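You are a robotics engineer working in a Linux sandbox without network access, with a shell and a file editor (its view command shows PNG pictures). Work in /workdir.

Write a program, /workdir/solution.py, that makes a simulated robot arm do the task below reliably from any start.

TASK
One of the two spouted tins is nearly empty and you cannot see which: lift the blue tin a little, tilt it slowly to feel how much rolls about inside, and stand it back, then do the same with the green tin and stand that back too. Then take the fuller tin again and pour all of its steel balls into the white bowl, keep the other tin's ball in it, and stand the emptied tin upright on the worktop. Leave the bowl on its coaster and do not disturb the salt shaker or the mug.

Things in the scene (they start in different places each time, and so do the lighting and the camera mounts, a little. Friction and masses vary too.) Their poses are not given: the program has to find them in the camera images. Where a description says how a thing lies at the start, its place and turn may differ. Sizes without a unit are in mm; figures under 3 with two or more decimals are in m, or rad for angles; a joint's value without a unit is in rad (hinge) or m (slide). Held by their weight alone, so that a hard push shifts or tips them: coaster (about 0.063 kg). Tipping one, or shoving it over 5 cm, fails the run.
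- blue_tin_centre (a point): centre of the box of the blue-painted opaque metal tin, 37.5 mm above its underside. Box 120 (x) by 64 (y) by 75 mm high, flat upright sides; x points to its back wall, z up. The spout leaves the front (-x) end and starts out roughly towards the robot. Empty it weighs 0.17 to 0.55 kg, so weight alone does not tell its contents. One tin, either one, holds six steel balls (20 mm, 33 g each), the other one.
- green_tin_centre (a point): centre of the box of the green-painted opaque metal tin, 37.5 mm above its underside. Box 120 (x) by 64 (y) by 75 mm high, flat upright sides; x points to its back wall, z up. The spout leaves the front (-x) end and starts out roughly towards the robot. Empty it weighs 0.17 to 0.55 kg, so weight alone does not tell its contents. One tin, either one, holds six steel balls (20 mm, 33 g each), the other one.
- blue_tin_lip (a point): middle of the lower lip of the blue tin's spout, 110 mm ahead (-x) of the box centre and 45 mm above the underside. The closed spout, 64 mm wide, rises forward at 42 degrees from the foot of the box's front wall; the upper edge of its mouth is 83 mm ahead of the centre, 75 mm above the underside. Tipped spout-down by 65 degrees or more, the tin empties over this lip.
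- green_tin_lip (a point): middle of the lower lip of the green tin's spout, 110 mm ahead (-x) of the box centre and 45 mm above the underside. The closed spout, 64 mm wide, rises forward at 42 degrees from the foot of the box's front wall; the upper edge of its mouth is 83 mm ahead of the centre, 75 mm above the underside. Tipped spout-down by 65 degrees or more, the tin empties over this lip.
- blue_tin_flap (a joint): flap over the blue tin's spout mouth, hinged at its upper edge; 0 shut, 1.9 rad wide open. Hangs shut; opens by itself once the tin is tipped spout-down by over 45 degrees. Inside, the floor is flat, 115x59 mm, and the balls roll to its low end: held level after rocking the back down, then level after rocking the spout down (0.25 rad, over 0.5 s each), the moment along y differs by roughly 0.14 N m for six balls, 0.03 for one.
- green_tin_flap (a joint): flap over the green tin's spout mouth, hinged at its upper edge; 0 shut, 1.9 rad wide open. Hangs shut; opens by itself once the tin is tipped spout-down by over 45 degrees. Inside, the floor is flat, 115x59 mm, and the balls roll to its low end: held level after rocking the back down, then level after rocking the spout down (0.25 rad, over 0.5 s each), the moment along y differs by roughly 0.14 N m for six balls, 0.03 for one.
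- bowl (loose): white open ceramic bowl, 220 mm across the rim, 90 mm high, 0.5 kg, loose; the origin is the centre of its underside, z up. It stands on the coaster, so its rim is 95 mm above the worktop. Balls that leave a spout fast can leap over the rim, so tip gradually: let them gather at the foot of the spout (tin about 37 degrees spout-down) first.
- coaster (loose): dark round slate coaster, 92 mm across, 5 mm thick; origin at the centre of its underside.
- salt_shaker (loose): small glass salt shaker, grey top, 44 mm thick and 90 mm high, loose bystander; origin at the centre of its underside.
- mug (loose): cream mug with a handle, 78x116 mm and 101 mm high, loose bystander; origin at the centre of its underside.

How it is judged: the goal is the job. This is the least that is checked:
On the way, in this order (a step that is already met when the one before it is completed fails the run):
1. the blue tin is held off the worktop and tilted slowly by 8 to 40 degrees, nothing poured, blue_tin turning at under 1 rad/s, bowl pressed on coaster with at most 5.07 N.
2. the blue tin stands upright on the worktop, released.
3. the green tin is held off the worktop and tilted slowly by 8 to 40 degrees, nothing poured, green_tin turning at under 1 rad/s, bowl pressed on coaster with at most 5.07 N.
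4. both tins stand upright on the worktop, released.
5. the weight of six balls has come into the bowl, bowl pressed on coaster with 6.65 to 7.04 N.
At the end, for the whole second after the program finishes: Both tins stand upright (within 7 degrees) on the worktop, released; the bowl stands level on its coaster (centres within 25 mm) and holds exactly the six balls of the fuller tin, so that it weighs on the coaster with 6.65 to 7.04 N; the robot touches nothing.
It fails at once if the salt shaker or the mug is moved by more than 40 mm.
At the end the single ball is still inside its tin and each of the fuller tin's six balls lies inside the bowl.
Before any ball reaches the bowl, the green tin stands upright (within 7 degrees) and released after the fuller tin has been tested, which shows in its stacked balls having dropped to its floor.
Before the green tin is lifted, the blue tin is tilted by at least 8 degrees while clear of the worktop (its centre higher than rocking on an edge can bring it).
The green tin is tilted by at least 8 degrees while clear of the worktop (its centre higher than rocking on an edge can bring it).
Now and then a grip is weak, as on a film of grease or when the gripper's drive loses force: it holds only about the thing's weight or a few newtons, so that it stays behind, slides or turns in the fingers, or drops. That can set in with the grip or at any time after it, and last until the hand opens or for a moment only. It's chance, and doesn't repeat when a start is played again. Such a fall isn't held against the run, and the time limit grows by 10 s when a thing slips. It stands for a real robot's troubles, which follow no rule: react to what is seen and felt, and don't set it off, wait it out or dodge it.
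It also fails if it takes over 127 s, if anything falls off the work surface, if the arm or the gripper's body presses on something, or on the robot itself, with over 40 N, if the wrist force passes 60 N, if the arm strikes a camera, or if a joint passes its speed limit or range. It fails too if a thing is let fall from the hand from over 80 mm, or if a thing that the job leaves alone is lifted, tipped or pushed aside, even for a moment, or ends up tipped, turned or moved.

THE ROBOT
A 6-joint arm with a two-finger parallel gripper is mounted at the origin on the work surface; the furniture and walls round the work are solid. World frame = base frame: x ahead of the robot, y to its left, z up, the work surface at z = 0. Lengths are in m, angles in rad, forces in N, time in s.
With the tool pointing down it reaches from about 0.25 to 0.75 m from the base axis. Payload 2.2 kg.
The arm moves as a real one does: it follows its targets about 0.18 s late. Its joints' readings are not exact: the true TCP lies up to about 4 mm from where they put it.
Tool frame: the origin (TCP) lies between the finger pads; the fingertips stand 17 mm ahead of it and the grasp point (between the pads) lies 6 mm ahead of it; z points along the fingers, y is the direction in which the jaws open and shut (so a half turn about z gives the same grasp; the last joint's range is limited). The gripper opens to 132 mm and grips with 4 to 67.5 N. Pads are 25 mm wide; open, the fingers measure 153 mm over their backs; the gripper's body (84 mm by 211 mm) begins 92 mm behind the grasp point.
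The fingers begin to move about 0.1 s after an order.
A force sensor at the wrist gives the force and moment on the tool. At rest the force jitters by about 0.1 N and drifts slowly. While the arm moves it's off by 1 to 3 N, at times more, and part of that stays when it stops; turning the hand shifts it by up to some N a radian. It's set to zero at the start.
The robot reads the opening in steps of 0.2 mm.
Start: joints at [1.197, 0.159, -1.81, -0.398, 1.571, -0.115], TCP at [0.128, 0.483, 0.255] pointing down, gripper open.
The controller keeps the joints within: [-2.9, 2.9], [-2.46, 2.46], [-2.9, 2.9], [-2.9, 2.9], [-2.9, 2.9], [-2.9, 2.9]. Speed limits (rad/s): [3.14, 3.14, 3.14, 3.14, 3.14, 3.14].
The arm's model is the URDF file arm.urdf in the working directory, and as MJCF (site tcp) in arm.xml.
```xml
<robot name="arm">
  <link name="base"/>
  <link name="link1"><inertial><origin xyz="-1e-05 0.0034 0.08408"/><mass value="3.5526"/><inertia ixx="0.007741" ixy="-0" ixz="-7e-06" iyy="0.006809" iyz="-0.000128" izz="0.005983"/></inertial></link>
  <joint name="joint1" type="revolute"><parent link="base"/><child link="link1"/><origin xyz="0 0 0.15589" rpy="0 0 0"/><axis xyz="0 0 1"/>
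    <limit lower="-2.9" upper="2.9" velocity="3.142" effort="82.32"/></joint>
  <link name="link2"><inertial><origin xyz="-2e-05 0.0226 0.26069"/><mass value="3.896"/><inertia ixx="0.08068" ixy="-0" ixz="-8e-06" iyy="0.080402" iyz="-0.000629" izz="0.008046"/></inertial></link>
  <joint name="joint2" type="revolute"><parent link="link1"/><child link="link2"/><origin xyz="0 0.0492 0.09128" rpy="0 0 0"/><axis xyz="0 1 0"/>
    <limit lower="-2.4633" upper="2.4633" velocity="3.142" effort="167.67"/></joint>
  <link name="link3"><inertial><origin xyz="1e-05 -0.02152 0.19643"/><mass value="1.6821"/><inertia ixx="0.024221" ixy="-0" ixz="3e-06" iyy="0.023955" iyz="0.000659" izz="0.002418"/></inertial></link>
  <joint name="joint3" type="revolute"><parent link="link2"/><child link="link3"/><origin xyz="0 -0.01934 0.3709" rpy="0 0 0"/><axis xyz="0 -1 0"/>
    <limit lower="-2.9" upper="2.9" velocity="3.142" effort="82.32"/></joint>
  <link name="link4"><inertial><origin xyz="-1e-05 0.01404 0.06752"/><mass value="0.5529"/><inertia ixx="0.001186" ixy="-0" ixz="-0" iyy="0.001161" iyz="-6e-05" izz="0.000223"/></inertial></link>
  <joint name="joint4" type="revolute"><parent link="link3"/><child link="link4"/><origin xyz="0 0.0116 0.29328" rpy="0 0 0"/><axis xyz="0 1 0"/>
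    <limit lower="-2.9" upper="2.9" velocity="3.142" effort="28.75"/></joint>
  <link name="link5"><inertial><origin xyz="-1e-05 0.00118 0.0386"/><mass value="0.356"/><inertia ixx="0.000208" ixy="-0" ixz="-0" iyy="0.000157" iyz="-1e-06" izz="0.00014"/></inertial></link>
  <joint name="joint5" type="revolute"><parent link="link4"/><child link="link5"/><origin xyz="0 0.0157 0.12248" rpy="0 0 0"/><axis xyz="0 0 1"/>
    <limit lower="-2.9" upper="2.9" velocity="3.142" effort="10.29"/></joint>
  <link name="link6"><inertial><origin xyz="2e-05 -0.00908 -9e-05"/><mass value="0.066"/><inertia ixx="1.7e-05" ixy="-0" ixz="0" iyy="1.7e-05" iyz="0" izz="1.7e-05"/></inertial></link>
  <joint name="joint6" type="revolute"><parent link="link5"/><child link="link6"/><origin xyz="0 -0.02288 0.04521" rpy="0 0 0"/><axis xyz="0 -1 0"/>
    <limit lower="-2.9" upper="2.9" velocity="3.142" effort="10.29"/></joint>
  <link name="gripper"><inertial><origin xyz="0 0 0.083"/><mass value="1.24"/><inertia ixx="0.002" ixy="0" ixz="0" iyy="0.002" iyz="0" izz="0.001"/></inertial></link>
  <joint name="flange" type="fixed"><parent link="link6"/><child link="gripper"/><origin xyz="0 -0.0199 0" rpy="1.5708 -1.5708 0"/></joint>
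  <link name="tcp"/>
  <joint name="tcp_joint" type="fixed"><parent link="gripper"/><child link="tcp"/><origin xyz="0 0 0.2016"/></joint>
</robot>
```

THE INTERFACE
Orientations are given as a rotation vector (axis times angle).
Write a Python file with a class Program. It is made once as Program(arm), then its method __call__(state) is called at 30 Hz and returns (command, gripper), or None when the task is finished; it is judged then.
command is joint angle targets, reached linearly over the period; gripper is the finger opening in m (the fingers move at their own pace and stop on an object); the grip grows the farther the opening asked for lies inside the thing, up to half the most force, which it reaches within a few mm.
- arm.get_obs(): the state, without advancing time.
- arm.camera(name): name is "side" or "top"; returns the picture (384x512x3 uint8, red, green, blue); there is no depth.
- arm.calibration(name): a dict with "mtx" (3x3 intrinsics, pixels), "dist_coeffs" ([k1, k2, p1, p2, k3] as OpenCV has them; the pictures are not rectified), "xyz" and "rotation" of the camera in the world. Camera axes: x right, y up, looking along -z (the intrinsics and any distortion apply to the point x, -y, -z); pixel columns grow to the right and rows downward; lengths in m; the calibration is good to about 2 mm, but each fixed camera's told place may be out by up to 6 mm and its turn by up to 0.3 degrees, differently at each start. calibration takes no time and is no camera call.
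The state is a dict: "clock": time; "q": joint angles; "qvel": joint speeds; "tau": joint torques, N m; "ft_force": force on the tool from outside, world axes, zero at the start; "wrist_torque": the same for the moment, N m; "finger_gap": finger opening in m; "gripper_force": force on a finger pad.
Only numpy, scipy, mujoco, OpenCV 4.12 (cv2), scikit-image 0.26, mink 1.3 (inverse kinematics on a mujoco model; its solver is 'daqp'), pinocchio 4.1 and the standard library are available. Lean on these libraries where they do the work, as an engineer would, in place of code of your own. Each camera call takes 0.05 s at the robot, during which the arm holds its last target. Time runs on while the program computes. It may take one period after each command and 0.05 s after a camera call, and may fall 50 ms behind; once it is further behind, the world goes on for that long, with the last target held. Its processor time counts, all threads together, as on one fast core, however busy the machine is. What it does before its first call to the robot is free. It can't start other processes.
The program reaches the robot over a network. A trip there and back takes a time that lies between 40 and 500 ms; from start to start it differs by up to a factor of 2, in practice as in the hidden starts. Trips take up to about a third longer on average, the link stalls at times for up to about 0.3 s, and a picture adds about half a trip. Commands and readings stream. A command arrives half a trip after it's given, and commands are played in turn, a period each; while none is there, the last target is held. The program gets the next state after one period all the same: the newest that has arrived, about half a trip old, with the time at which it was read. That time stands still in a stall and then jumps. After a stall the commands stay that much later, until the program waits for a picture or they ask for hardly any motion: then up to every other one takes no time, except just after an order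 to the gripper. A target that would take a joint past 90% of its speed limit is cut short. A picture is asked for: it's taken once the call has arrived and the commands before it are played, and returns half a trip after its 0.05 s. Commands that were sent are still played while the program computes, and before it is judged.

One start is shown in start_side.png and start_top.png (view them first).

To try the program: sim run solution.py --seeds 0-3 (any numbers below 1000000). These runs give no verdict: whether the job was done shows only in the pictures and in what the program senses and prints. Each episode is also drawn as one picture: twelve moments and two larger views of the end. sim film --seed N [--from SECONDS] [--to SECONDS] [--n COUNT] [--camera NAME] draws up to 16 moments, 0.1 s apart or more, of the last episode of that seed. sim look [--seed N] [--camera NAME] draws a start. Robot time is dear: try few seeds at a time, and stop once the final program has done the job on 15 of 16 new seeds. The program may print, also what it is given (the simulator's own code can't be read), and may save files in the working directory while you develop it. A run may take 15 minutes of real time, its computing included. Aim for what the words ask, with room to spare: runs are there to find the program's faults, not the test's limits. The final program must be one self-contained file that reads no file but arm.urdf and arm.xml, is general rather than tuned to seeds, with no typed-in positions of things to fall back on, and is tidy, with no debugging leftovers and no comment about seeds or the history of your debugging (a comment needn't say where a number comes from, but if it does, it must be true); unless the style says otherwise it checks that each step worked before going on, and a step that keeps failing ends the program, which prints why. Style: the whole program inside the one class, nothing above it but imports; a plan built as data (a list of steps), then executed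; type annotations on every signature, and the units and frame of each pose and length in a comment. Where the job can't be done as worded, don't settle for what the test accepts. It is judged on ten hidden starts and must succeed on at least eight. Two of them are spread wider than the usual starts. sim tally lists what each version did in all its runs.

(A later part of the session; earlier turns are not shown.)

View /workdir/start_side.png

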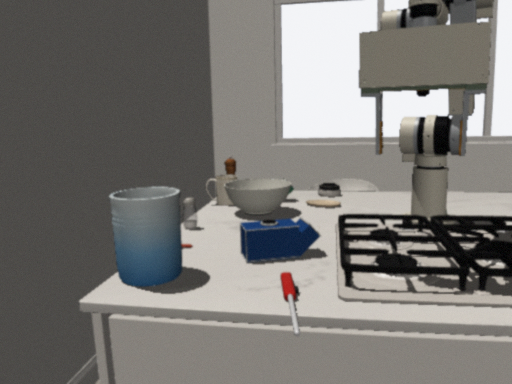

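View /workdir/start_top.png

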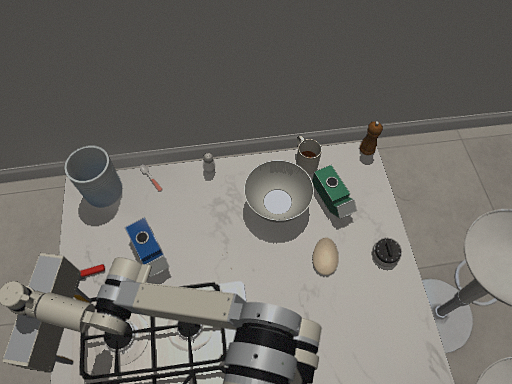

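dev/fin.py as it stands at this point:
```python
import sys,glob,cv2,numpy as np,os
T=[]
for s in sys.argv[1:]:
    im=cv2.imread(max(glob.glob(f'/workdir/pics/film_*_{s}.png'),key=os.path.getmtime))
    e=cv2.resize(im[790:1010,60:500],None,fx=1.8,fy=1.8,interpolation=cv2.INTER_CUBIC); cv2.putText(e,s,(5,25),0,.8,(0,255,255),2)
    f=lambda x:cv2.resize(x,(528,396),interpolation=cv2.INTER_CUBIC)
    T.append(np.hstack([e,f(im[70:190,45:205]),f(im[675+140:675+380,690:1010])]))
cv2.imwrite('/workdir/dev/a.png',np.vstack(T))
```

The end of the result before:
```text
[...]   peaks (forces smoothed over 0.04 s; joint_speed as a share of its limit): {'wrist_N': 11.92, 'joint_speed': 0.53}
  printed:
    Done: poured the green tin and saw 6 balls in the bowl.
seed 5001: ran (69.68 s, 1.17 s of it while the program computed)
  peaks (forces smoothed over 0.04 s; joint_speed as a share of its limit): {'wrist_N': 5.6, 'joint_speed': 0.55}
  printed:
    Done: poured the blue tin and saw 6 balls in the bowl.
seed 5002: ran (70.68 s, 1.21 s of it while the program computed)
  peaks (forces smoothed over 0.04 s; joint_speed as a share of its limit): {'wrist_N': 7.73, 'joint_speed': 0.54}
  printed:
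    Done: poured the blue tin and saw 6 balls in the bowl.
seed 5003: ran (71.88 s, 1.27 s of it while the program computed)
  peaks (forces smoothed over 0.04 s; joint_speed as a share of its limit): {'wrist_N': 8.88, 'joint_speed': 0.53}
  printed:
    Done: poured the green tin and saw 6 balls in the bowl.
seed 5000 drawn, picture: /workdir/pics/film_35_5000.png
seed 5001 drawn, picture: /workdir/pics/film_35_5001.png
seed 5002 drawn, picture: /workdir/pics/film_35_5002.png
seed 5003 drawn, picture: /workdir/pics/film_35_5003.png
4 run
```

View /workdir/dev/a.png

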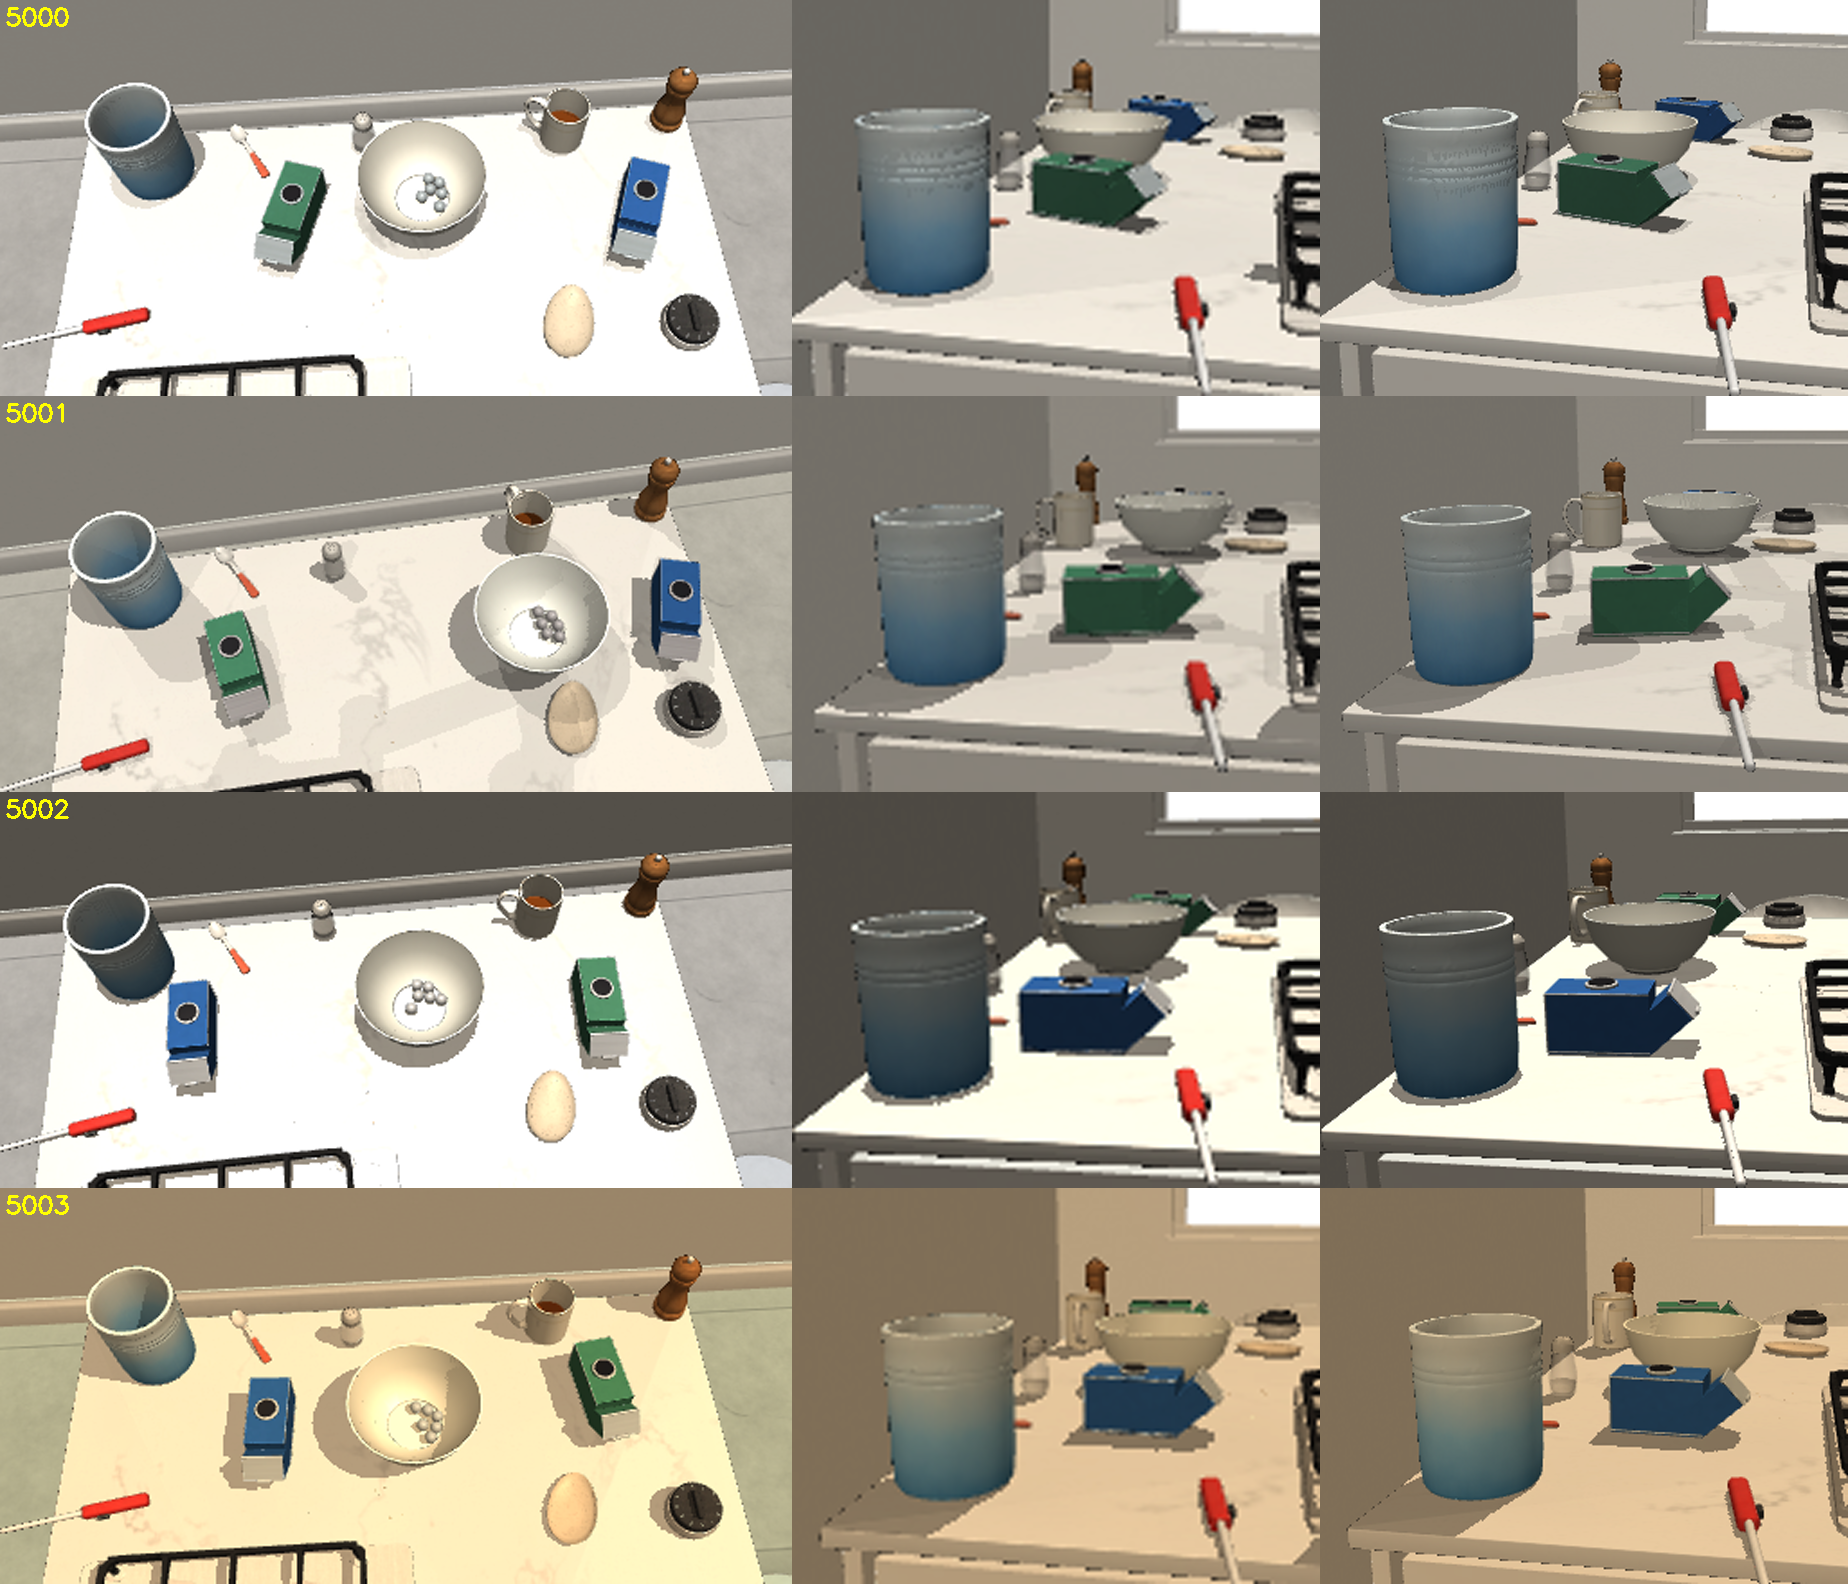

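```bash
cd /workdir; sim run solution.py --seeds 5004-5007 | grep -v drawn; python3 dev/fin.py 5004 5005 5006 5007
```

View /workdir/dev/a.png

```text
seed 5004: ran (67.52 s, 1.27 s of it while the program computed)
  peaks (forces smoothed over 0.04 s; joint_speed as a share of its limit): {'wrist_N': 20.64, 'joint_speed': 0.54}
  printed:
    Done: poured the green tin and saw 6 balls in the bowl.
seed 5005: ran (68.38 s, 1.24 s of it while the program computed)
  peaks (forces smoothed over 0.04 s; joint_speed as a share of its limit): {'wrist_N': 8.02, 'joint_speed': 0.53}
  printed:
    Done: poured the blue tin and saw 6 balls in the bowl.
seed 5006: ran (68.07 s, 1.19 s of it while the program computed)
  peaks (forces smoothed over 0.04 s; joint_speed as a share of its limit): {'wrist_N': 7.12, 'joint_speed': 0.53}
  printed:
    Done: poured the blue tin and saw 6 balls in the bowl.
seed 5007: ran (69.12 s, 1.28 s of it while the program computed)
  peaks (forces smoothed over 0.04 s; joint_speed as a share of its limit): {'wrist_N': 7.71, 'joint_speed': 0.54}
  printed:
    Done: poured the green tin and saw 6 balls in the bowl.
4 run
```

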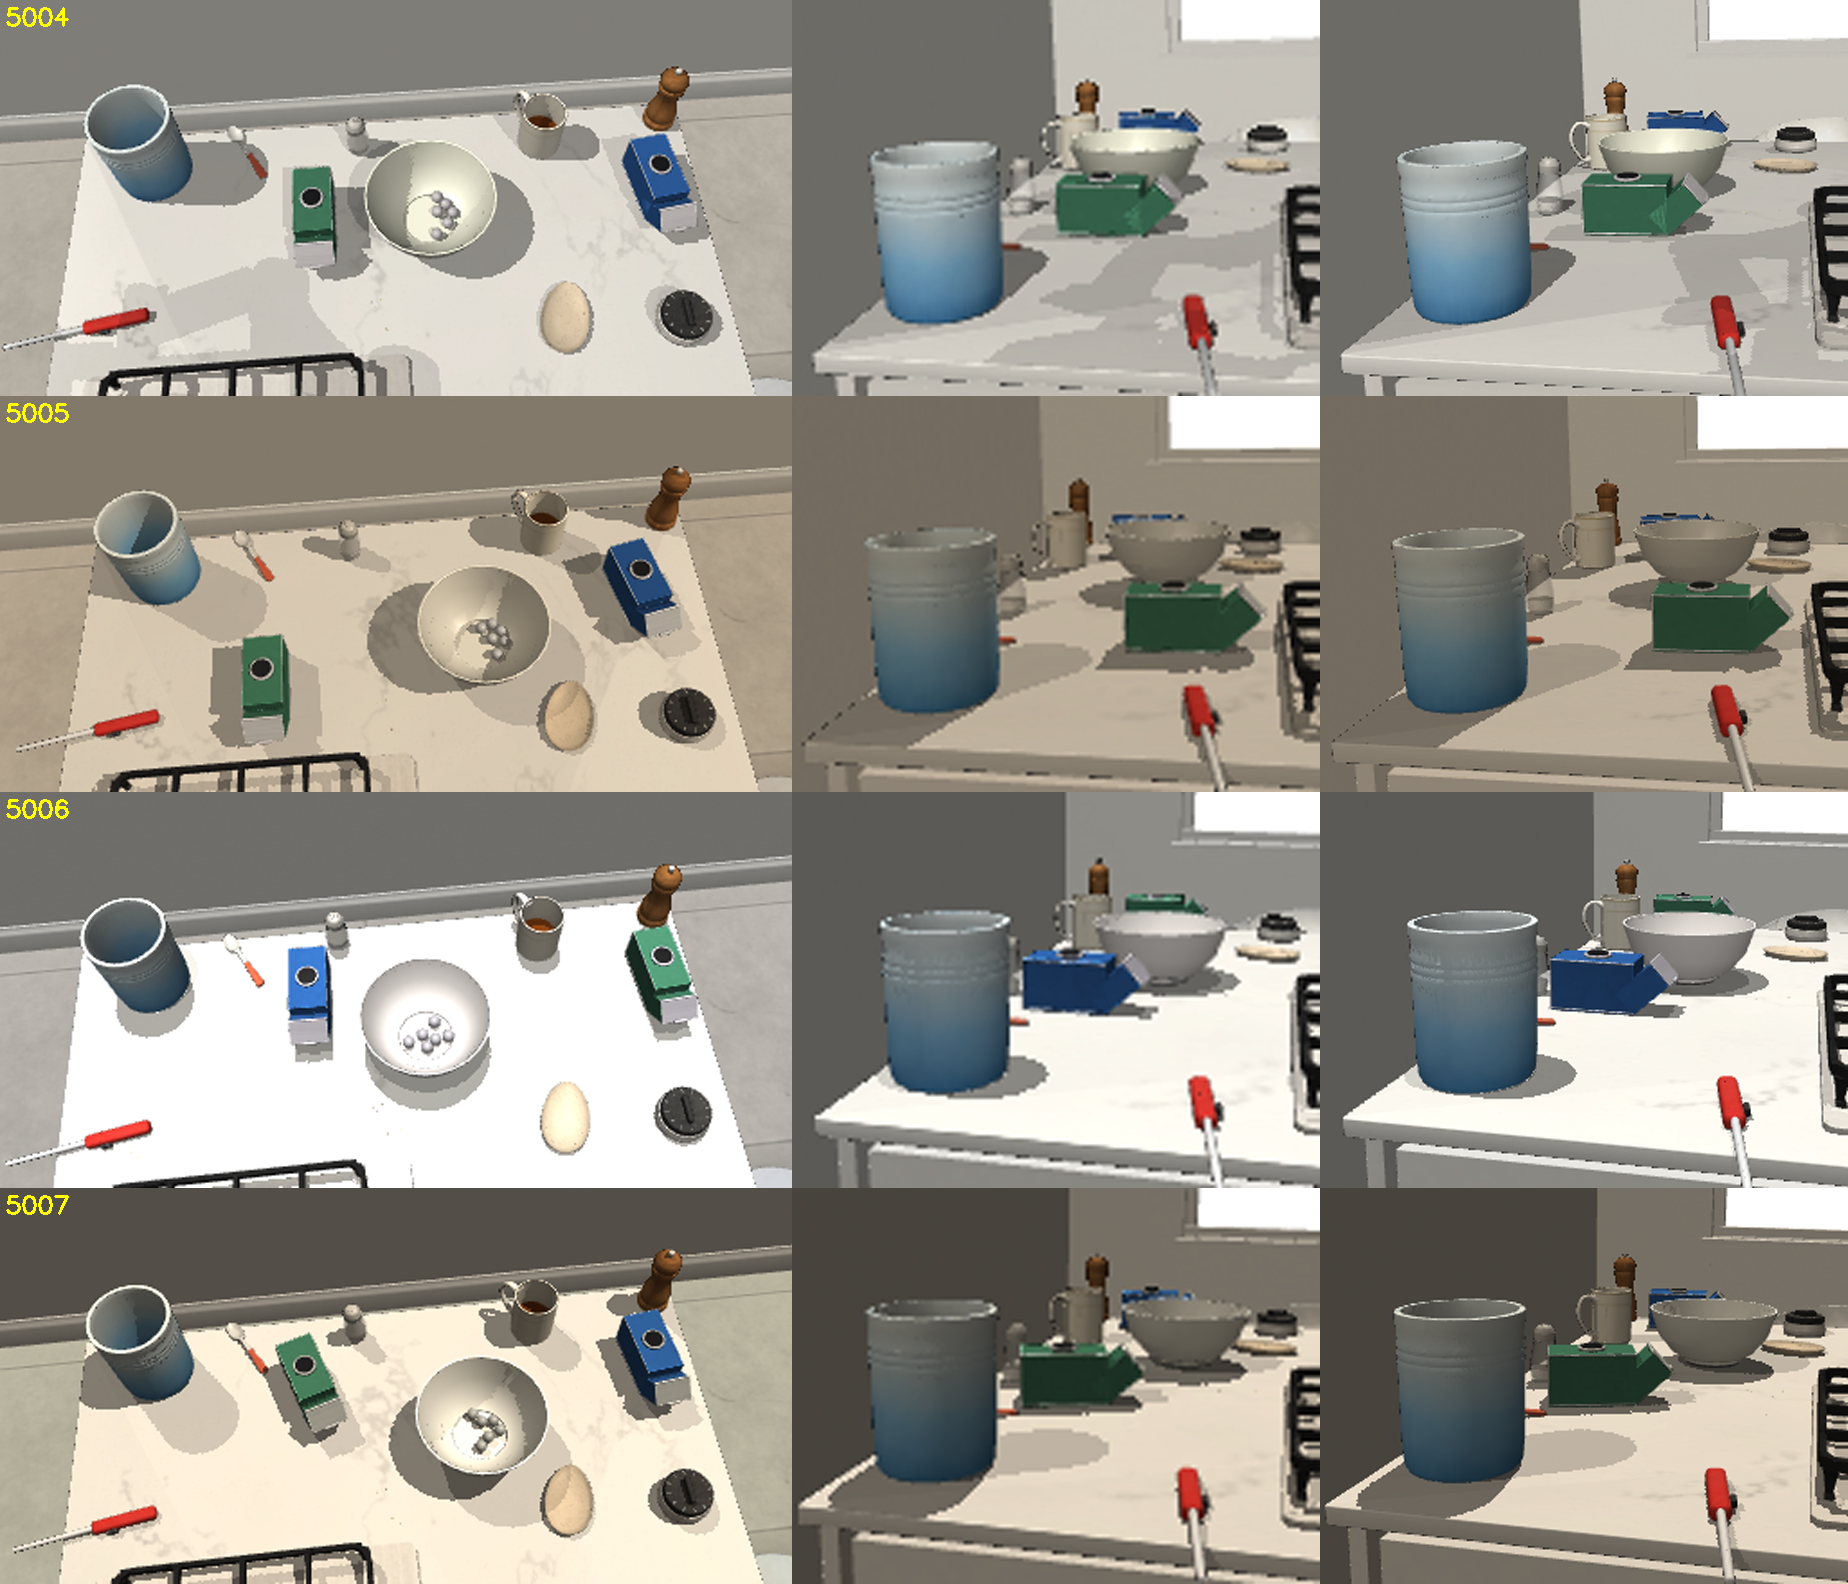

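```bash
cd /workdir; sim run solution.py --seeds 5008-5011 | grep -v drawn; python3 dev/fin.py 5008 5009 5010 5011; cp dev/a.png dev/b.png; sim run solution.py --seeds 5012-5015 | grep -v drawn; python3 dev/fin.py 5012 5013 5014 5015
```

View /workdir/dev/b.png

View /workdir/dev/a.png

```text
seed 5008: ran (67.87 s, 1.25 s of it while the program computed)
  peaks (forces smoothed over 0.04 s; joint_speed as a share of its limit): {'wrist_N': 7.14, 'joint_speed': 0.53}
  printed:
    Done: poured the green tin and saw 6 balls in the bowl.
seed 5009: ran (67.32 s, 1.37 s of it while the program computed)
  peaks (forces smoothed over 0.04 s; joint_speed as a share of its limit): {'wrist_N': 5.12, 'joint_speed': 0.54}
  printed:
    Done: poured the blue tin and saw 6 balls in the bowl.
seed 5010: ran (69.47 s, 1.29 s of it while the program computed)
  peaks (forces smoothed over 0.04 s; joint_speed as a share of its limit): {'wrist_N': 7.4, 'joint_speed': 0.52}
  printed:
    Done: poured the blue tin and saw 6 balls in the bowl.
seed 5011: ran (71.11 s, 1.25 s of it while the program computed)
  peaks (forces smoothed over 0.04 s; joint_speed as a share of its limit): {'wrist_N': 7.21, 'joint_speed': 0.52}
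  printed:
    Done: poured the green tin and saw 6 balls in the bowl.
4 run
seed 5012: ran (68.76 s, 1.27 s of it while the program computed)
  peaks (forces smoothed over 0.04 s; joint_speed as a share of its limit): {'wrist_N': 10.81, 'joint_speed': 0.53}
  printed:
    Done: poured the blue tin and saw 6 balls in the bowl.
seed 5013: ran (67.88 s, 1.26 s of it while the program computed)
  peaks (forces smoothed over 0.04 s; joint_speed as a share of its limit): {'wrist_N': 12.49, 'joint_speed': 0.53}
  printed:
    Done: poured the blue tin and saw 6 balls in the bowl.
seed 5014: ran (68.24 s, 1.2 s of it while the program computed)
  peaks (forces smoothed over 0.04 s; joint_speed as a share of its limit): {'wrist_N': 13.21, 'joint_speed': 0.53}
  printed:
    Done: poured the blue tin and saw 6 balls in the bowl.
seed 5015: ran (72.69 s, 1.28 s of it while the program computed)
  peaks (forces smoothed over 0.04 s; joint_speed as a share of its limit): {'wrist_N': 8.83, 'joint_speed': 0.53}
  printed:
    Done: poured the blue tin and saw 6 balls in the bowl.
4 run
```

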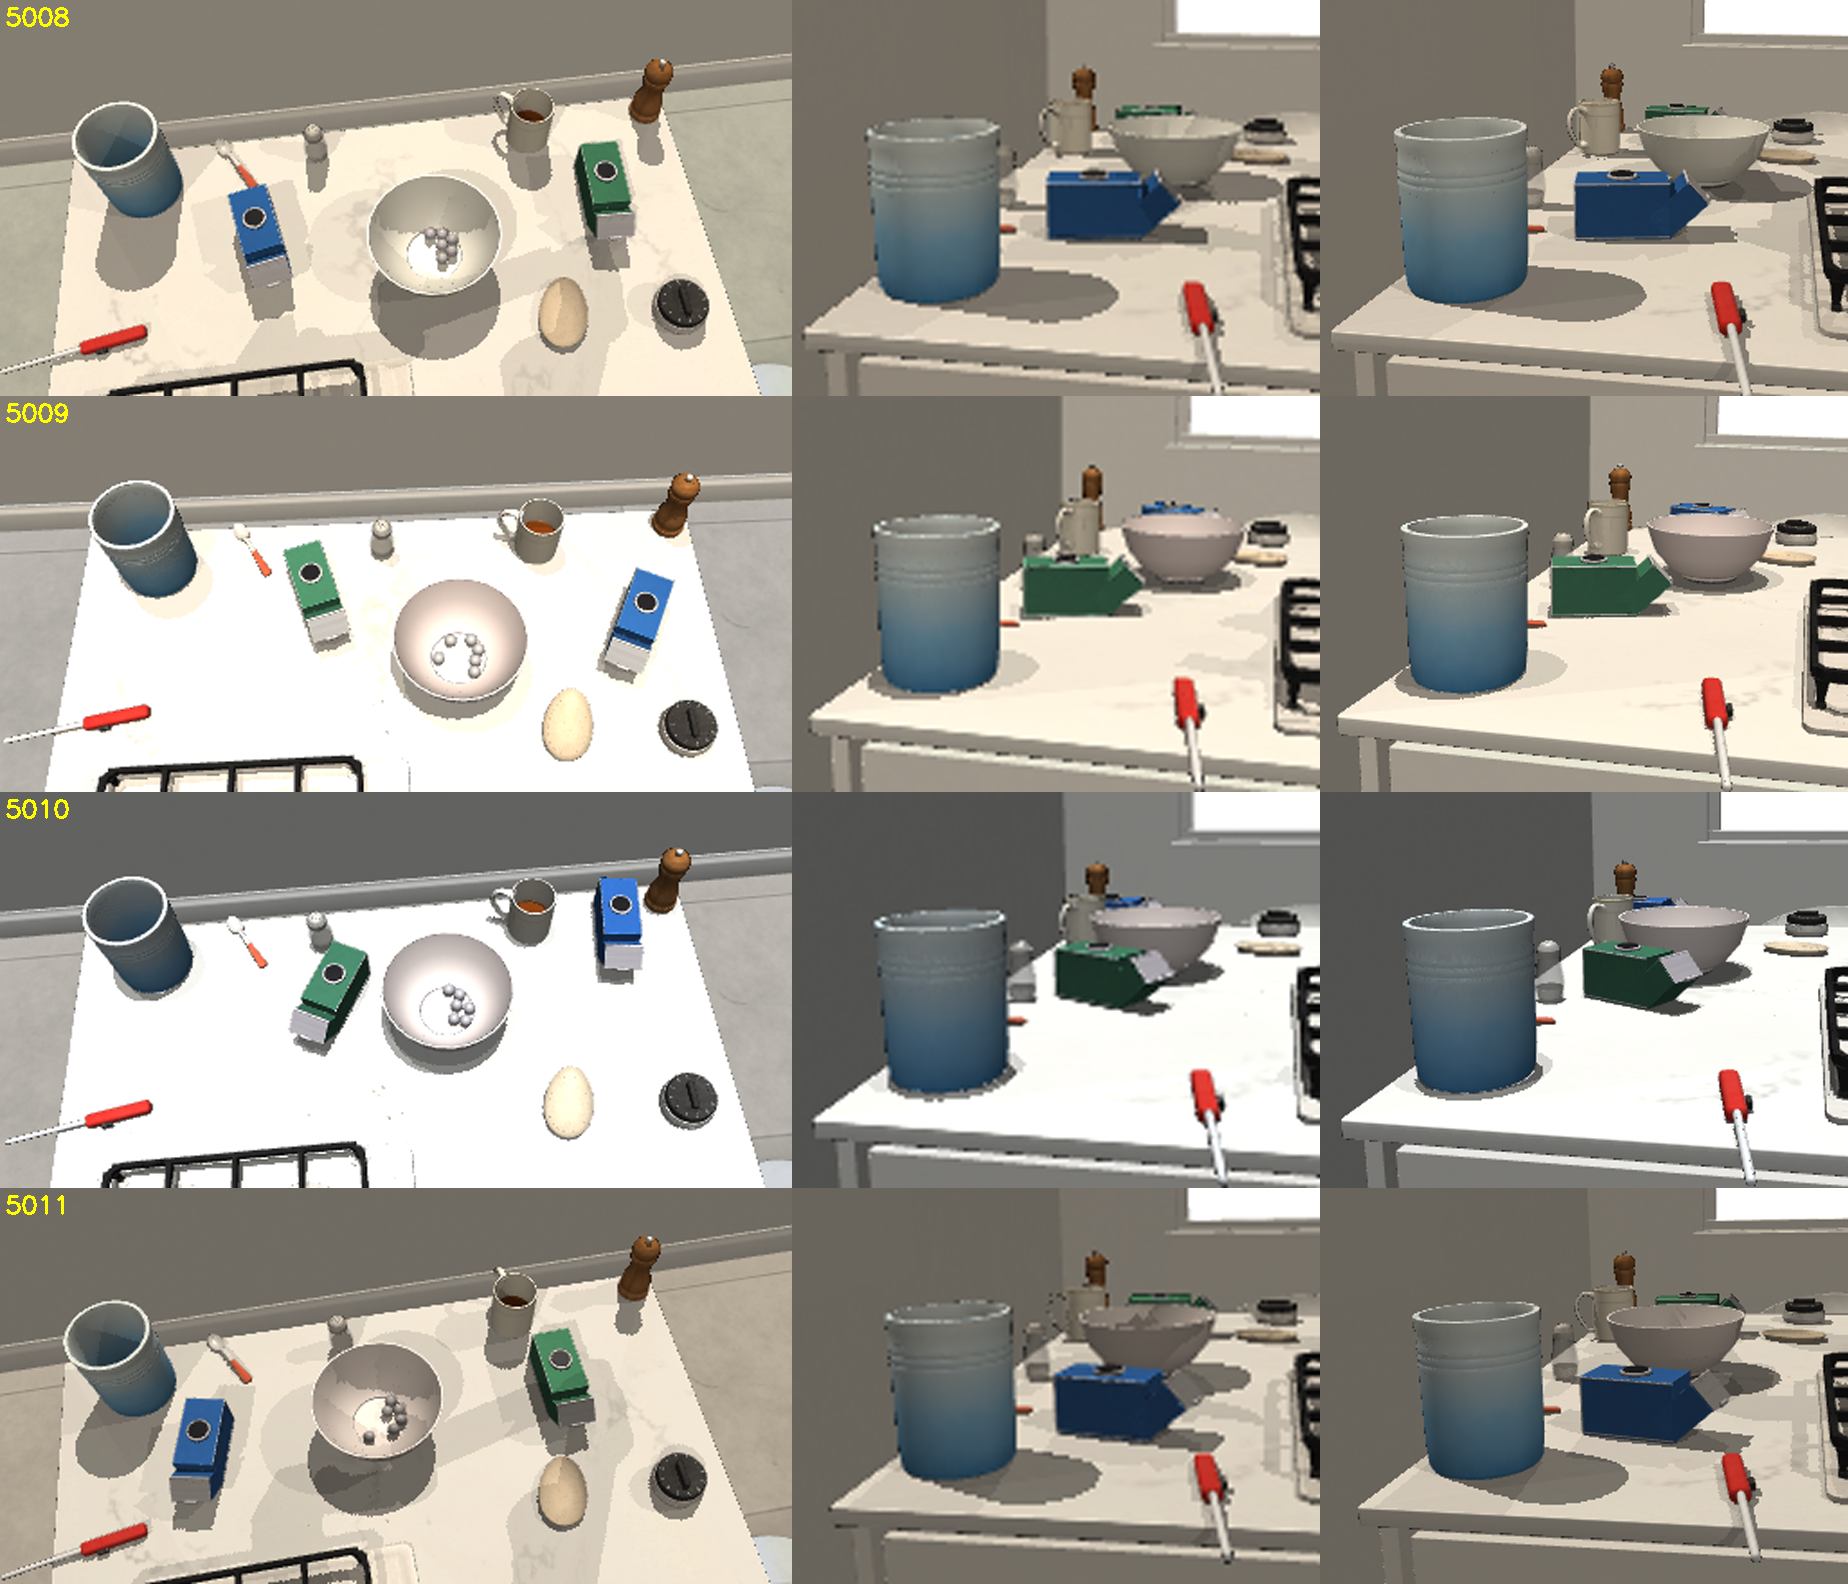

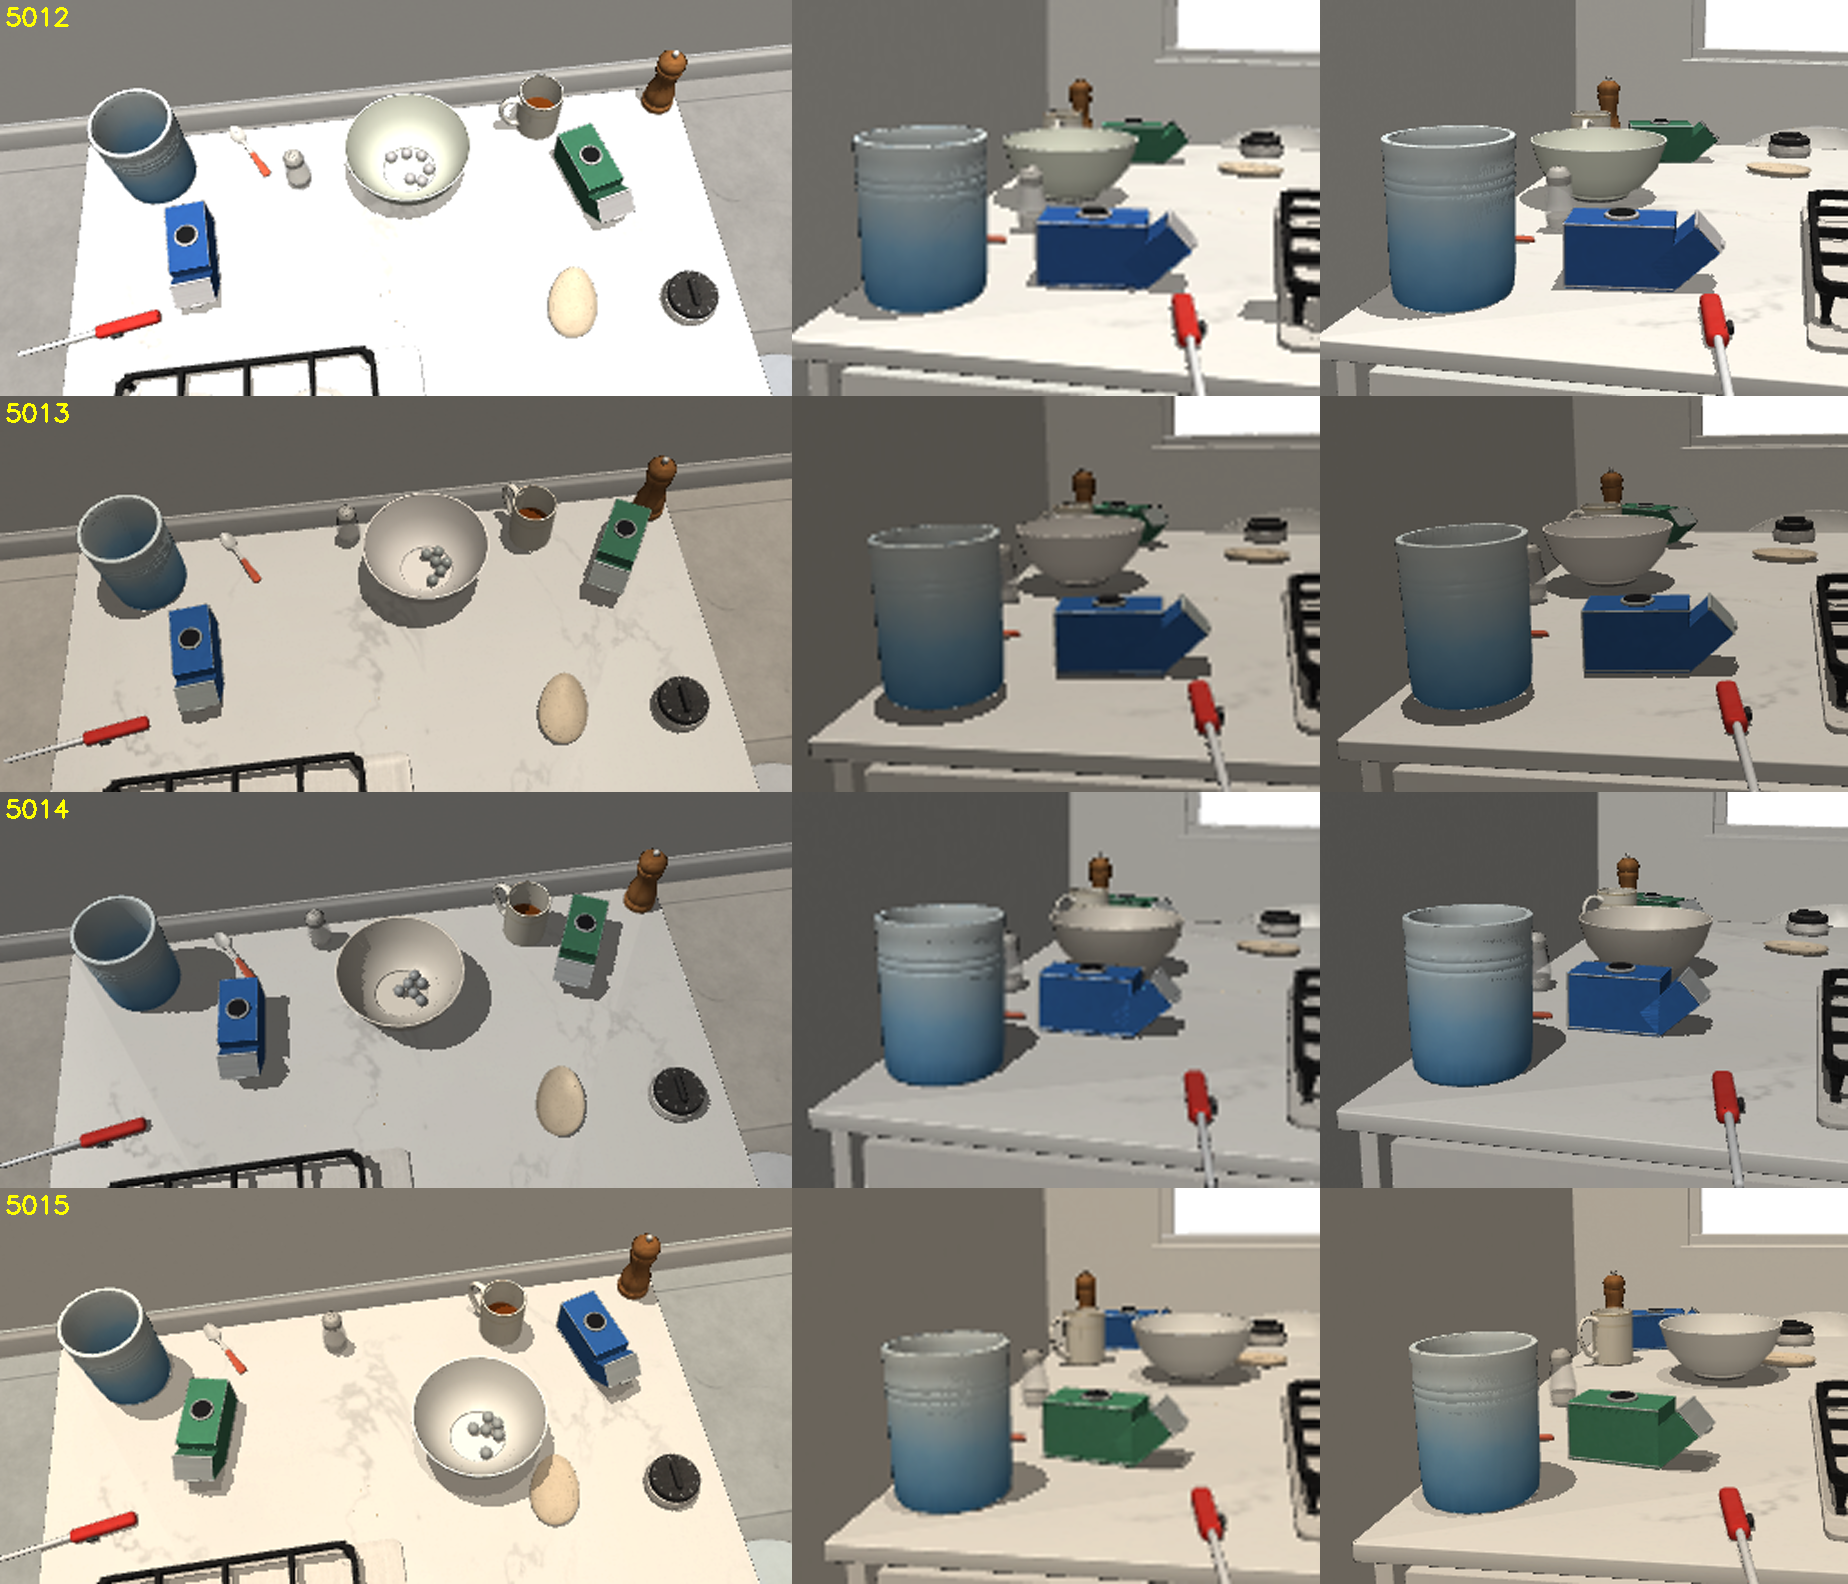

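```bash
cd /workdir; python3 - <<'E'
import cv2,glob,numpy as np
C=[(430,192),(547,228),(425,203),(425,233),(445,215),(492,240),(430,245),(488,243),(443,246),(462,258),(458,213),(390,230),(410,167),(436,168),(411,196),(486,243)]
T=[]
for s,(u,v) in zip(range(5000,5016),C):
    im=cv2.imread(glob.glob(f'pics/film_*_{s}.png')[0]); u=int(u/1.8+60); v=int(v/1.8+790)
    T.append(cv2.resize(im[v-24:v+24,u-24:u+24],None,fx=6,fy=6,interpolation=cv2.INTER_CUBIC))
cv2.imwrite('dev/a.png',np.vstack([np.hstack(T[i:i+4]) for i in range(0,16,4)]))
E
sim tally solution.py; grep -n -i "seed\|print(\|open(" solution.py; rm -rf __pycache__
```

View /workdir/dev/a.png

```text
version 1, dev/cap.py: 1 runs, on seeds 2; peak wrist force 1 N, highest fall 0 mm, largest shift of a thing to be left alone 0 mm
version 2, dev/cap.py: 8 runs, on seeds 7-14; peak wrist force 2 N, highest fall 0 mm, largest shift of a thing to be left alone 0 mm
version 3, dev/logged.py: 2 runs, on seeds 0-1; peak wrist force 7 N, highest fall 60 mm, largest shift of a thing to be left alone 410 mm
version 4, dev/logged.py: 6 runs, on seeds 2-7; peak wrist force 12 N, highest fall 74 mm, largest shift of a thing to be left alone 515 mm
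version 5, dev/logged.py: 4 runs, on seeds 8-11; peak wrist force 14 N, highest fall 69 mm, largest shift of a thing to be left alone 460 mm
version 6, dev/injected.py: 4 runs, on seeds 2-5; peak wrist force 23 N, highest fall 101 mm, largest shift of a thing to be left alone 443 mm
version 7, dev/logged.py: 4 runs, on seeds 113,129,177,190; peak wrist force 8 N, highest fall 60 mm, largest shift of a thing to be left alone 431 mm
version 8, dev/injected.py: 2 runs, on seeds 2,4; peak wrist force 11 N, highest fall 72 mm, largest shift of a thing to be left alone 436 mm
version 9, solution.py as it stands: 16 runs, on seeds 5000-5015; peak wrist force 21 N, highest fall 73 mm, largest shift of a thing to be left alone 477 mm
162:                        print(f"Trying to {step.title}: {reason}.")
166:                print(f"Stopping: could not {step.title}: {fault}.")
168:        print(f"Done: poured the {self.colour} tin and saw {self.balls_seen} balls in the bowl.")
214:        seed = np.array([np.arctan2(grasp[1], grasp[0]), *self.lookout[1:]])
215:        joints = self.solve(above, seed, 25)
308:                print(f"Standing the {self.colour} tin back: {slip}.")
380:    def solve(self, hand: np.ndarray, seed: np.ndarray, rounds: int) -> np.ndarray:
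381:        """Joint angles (rad) near the seed that put the hand at a world pose."""
384:        self.config.update(seed)
```

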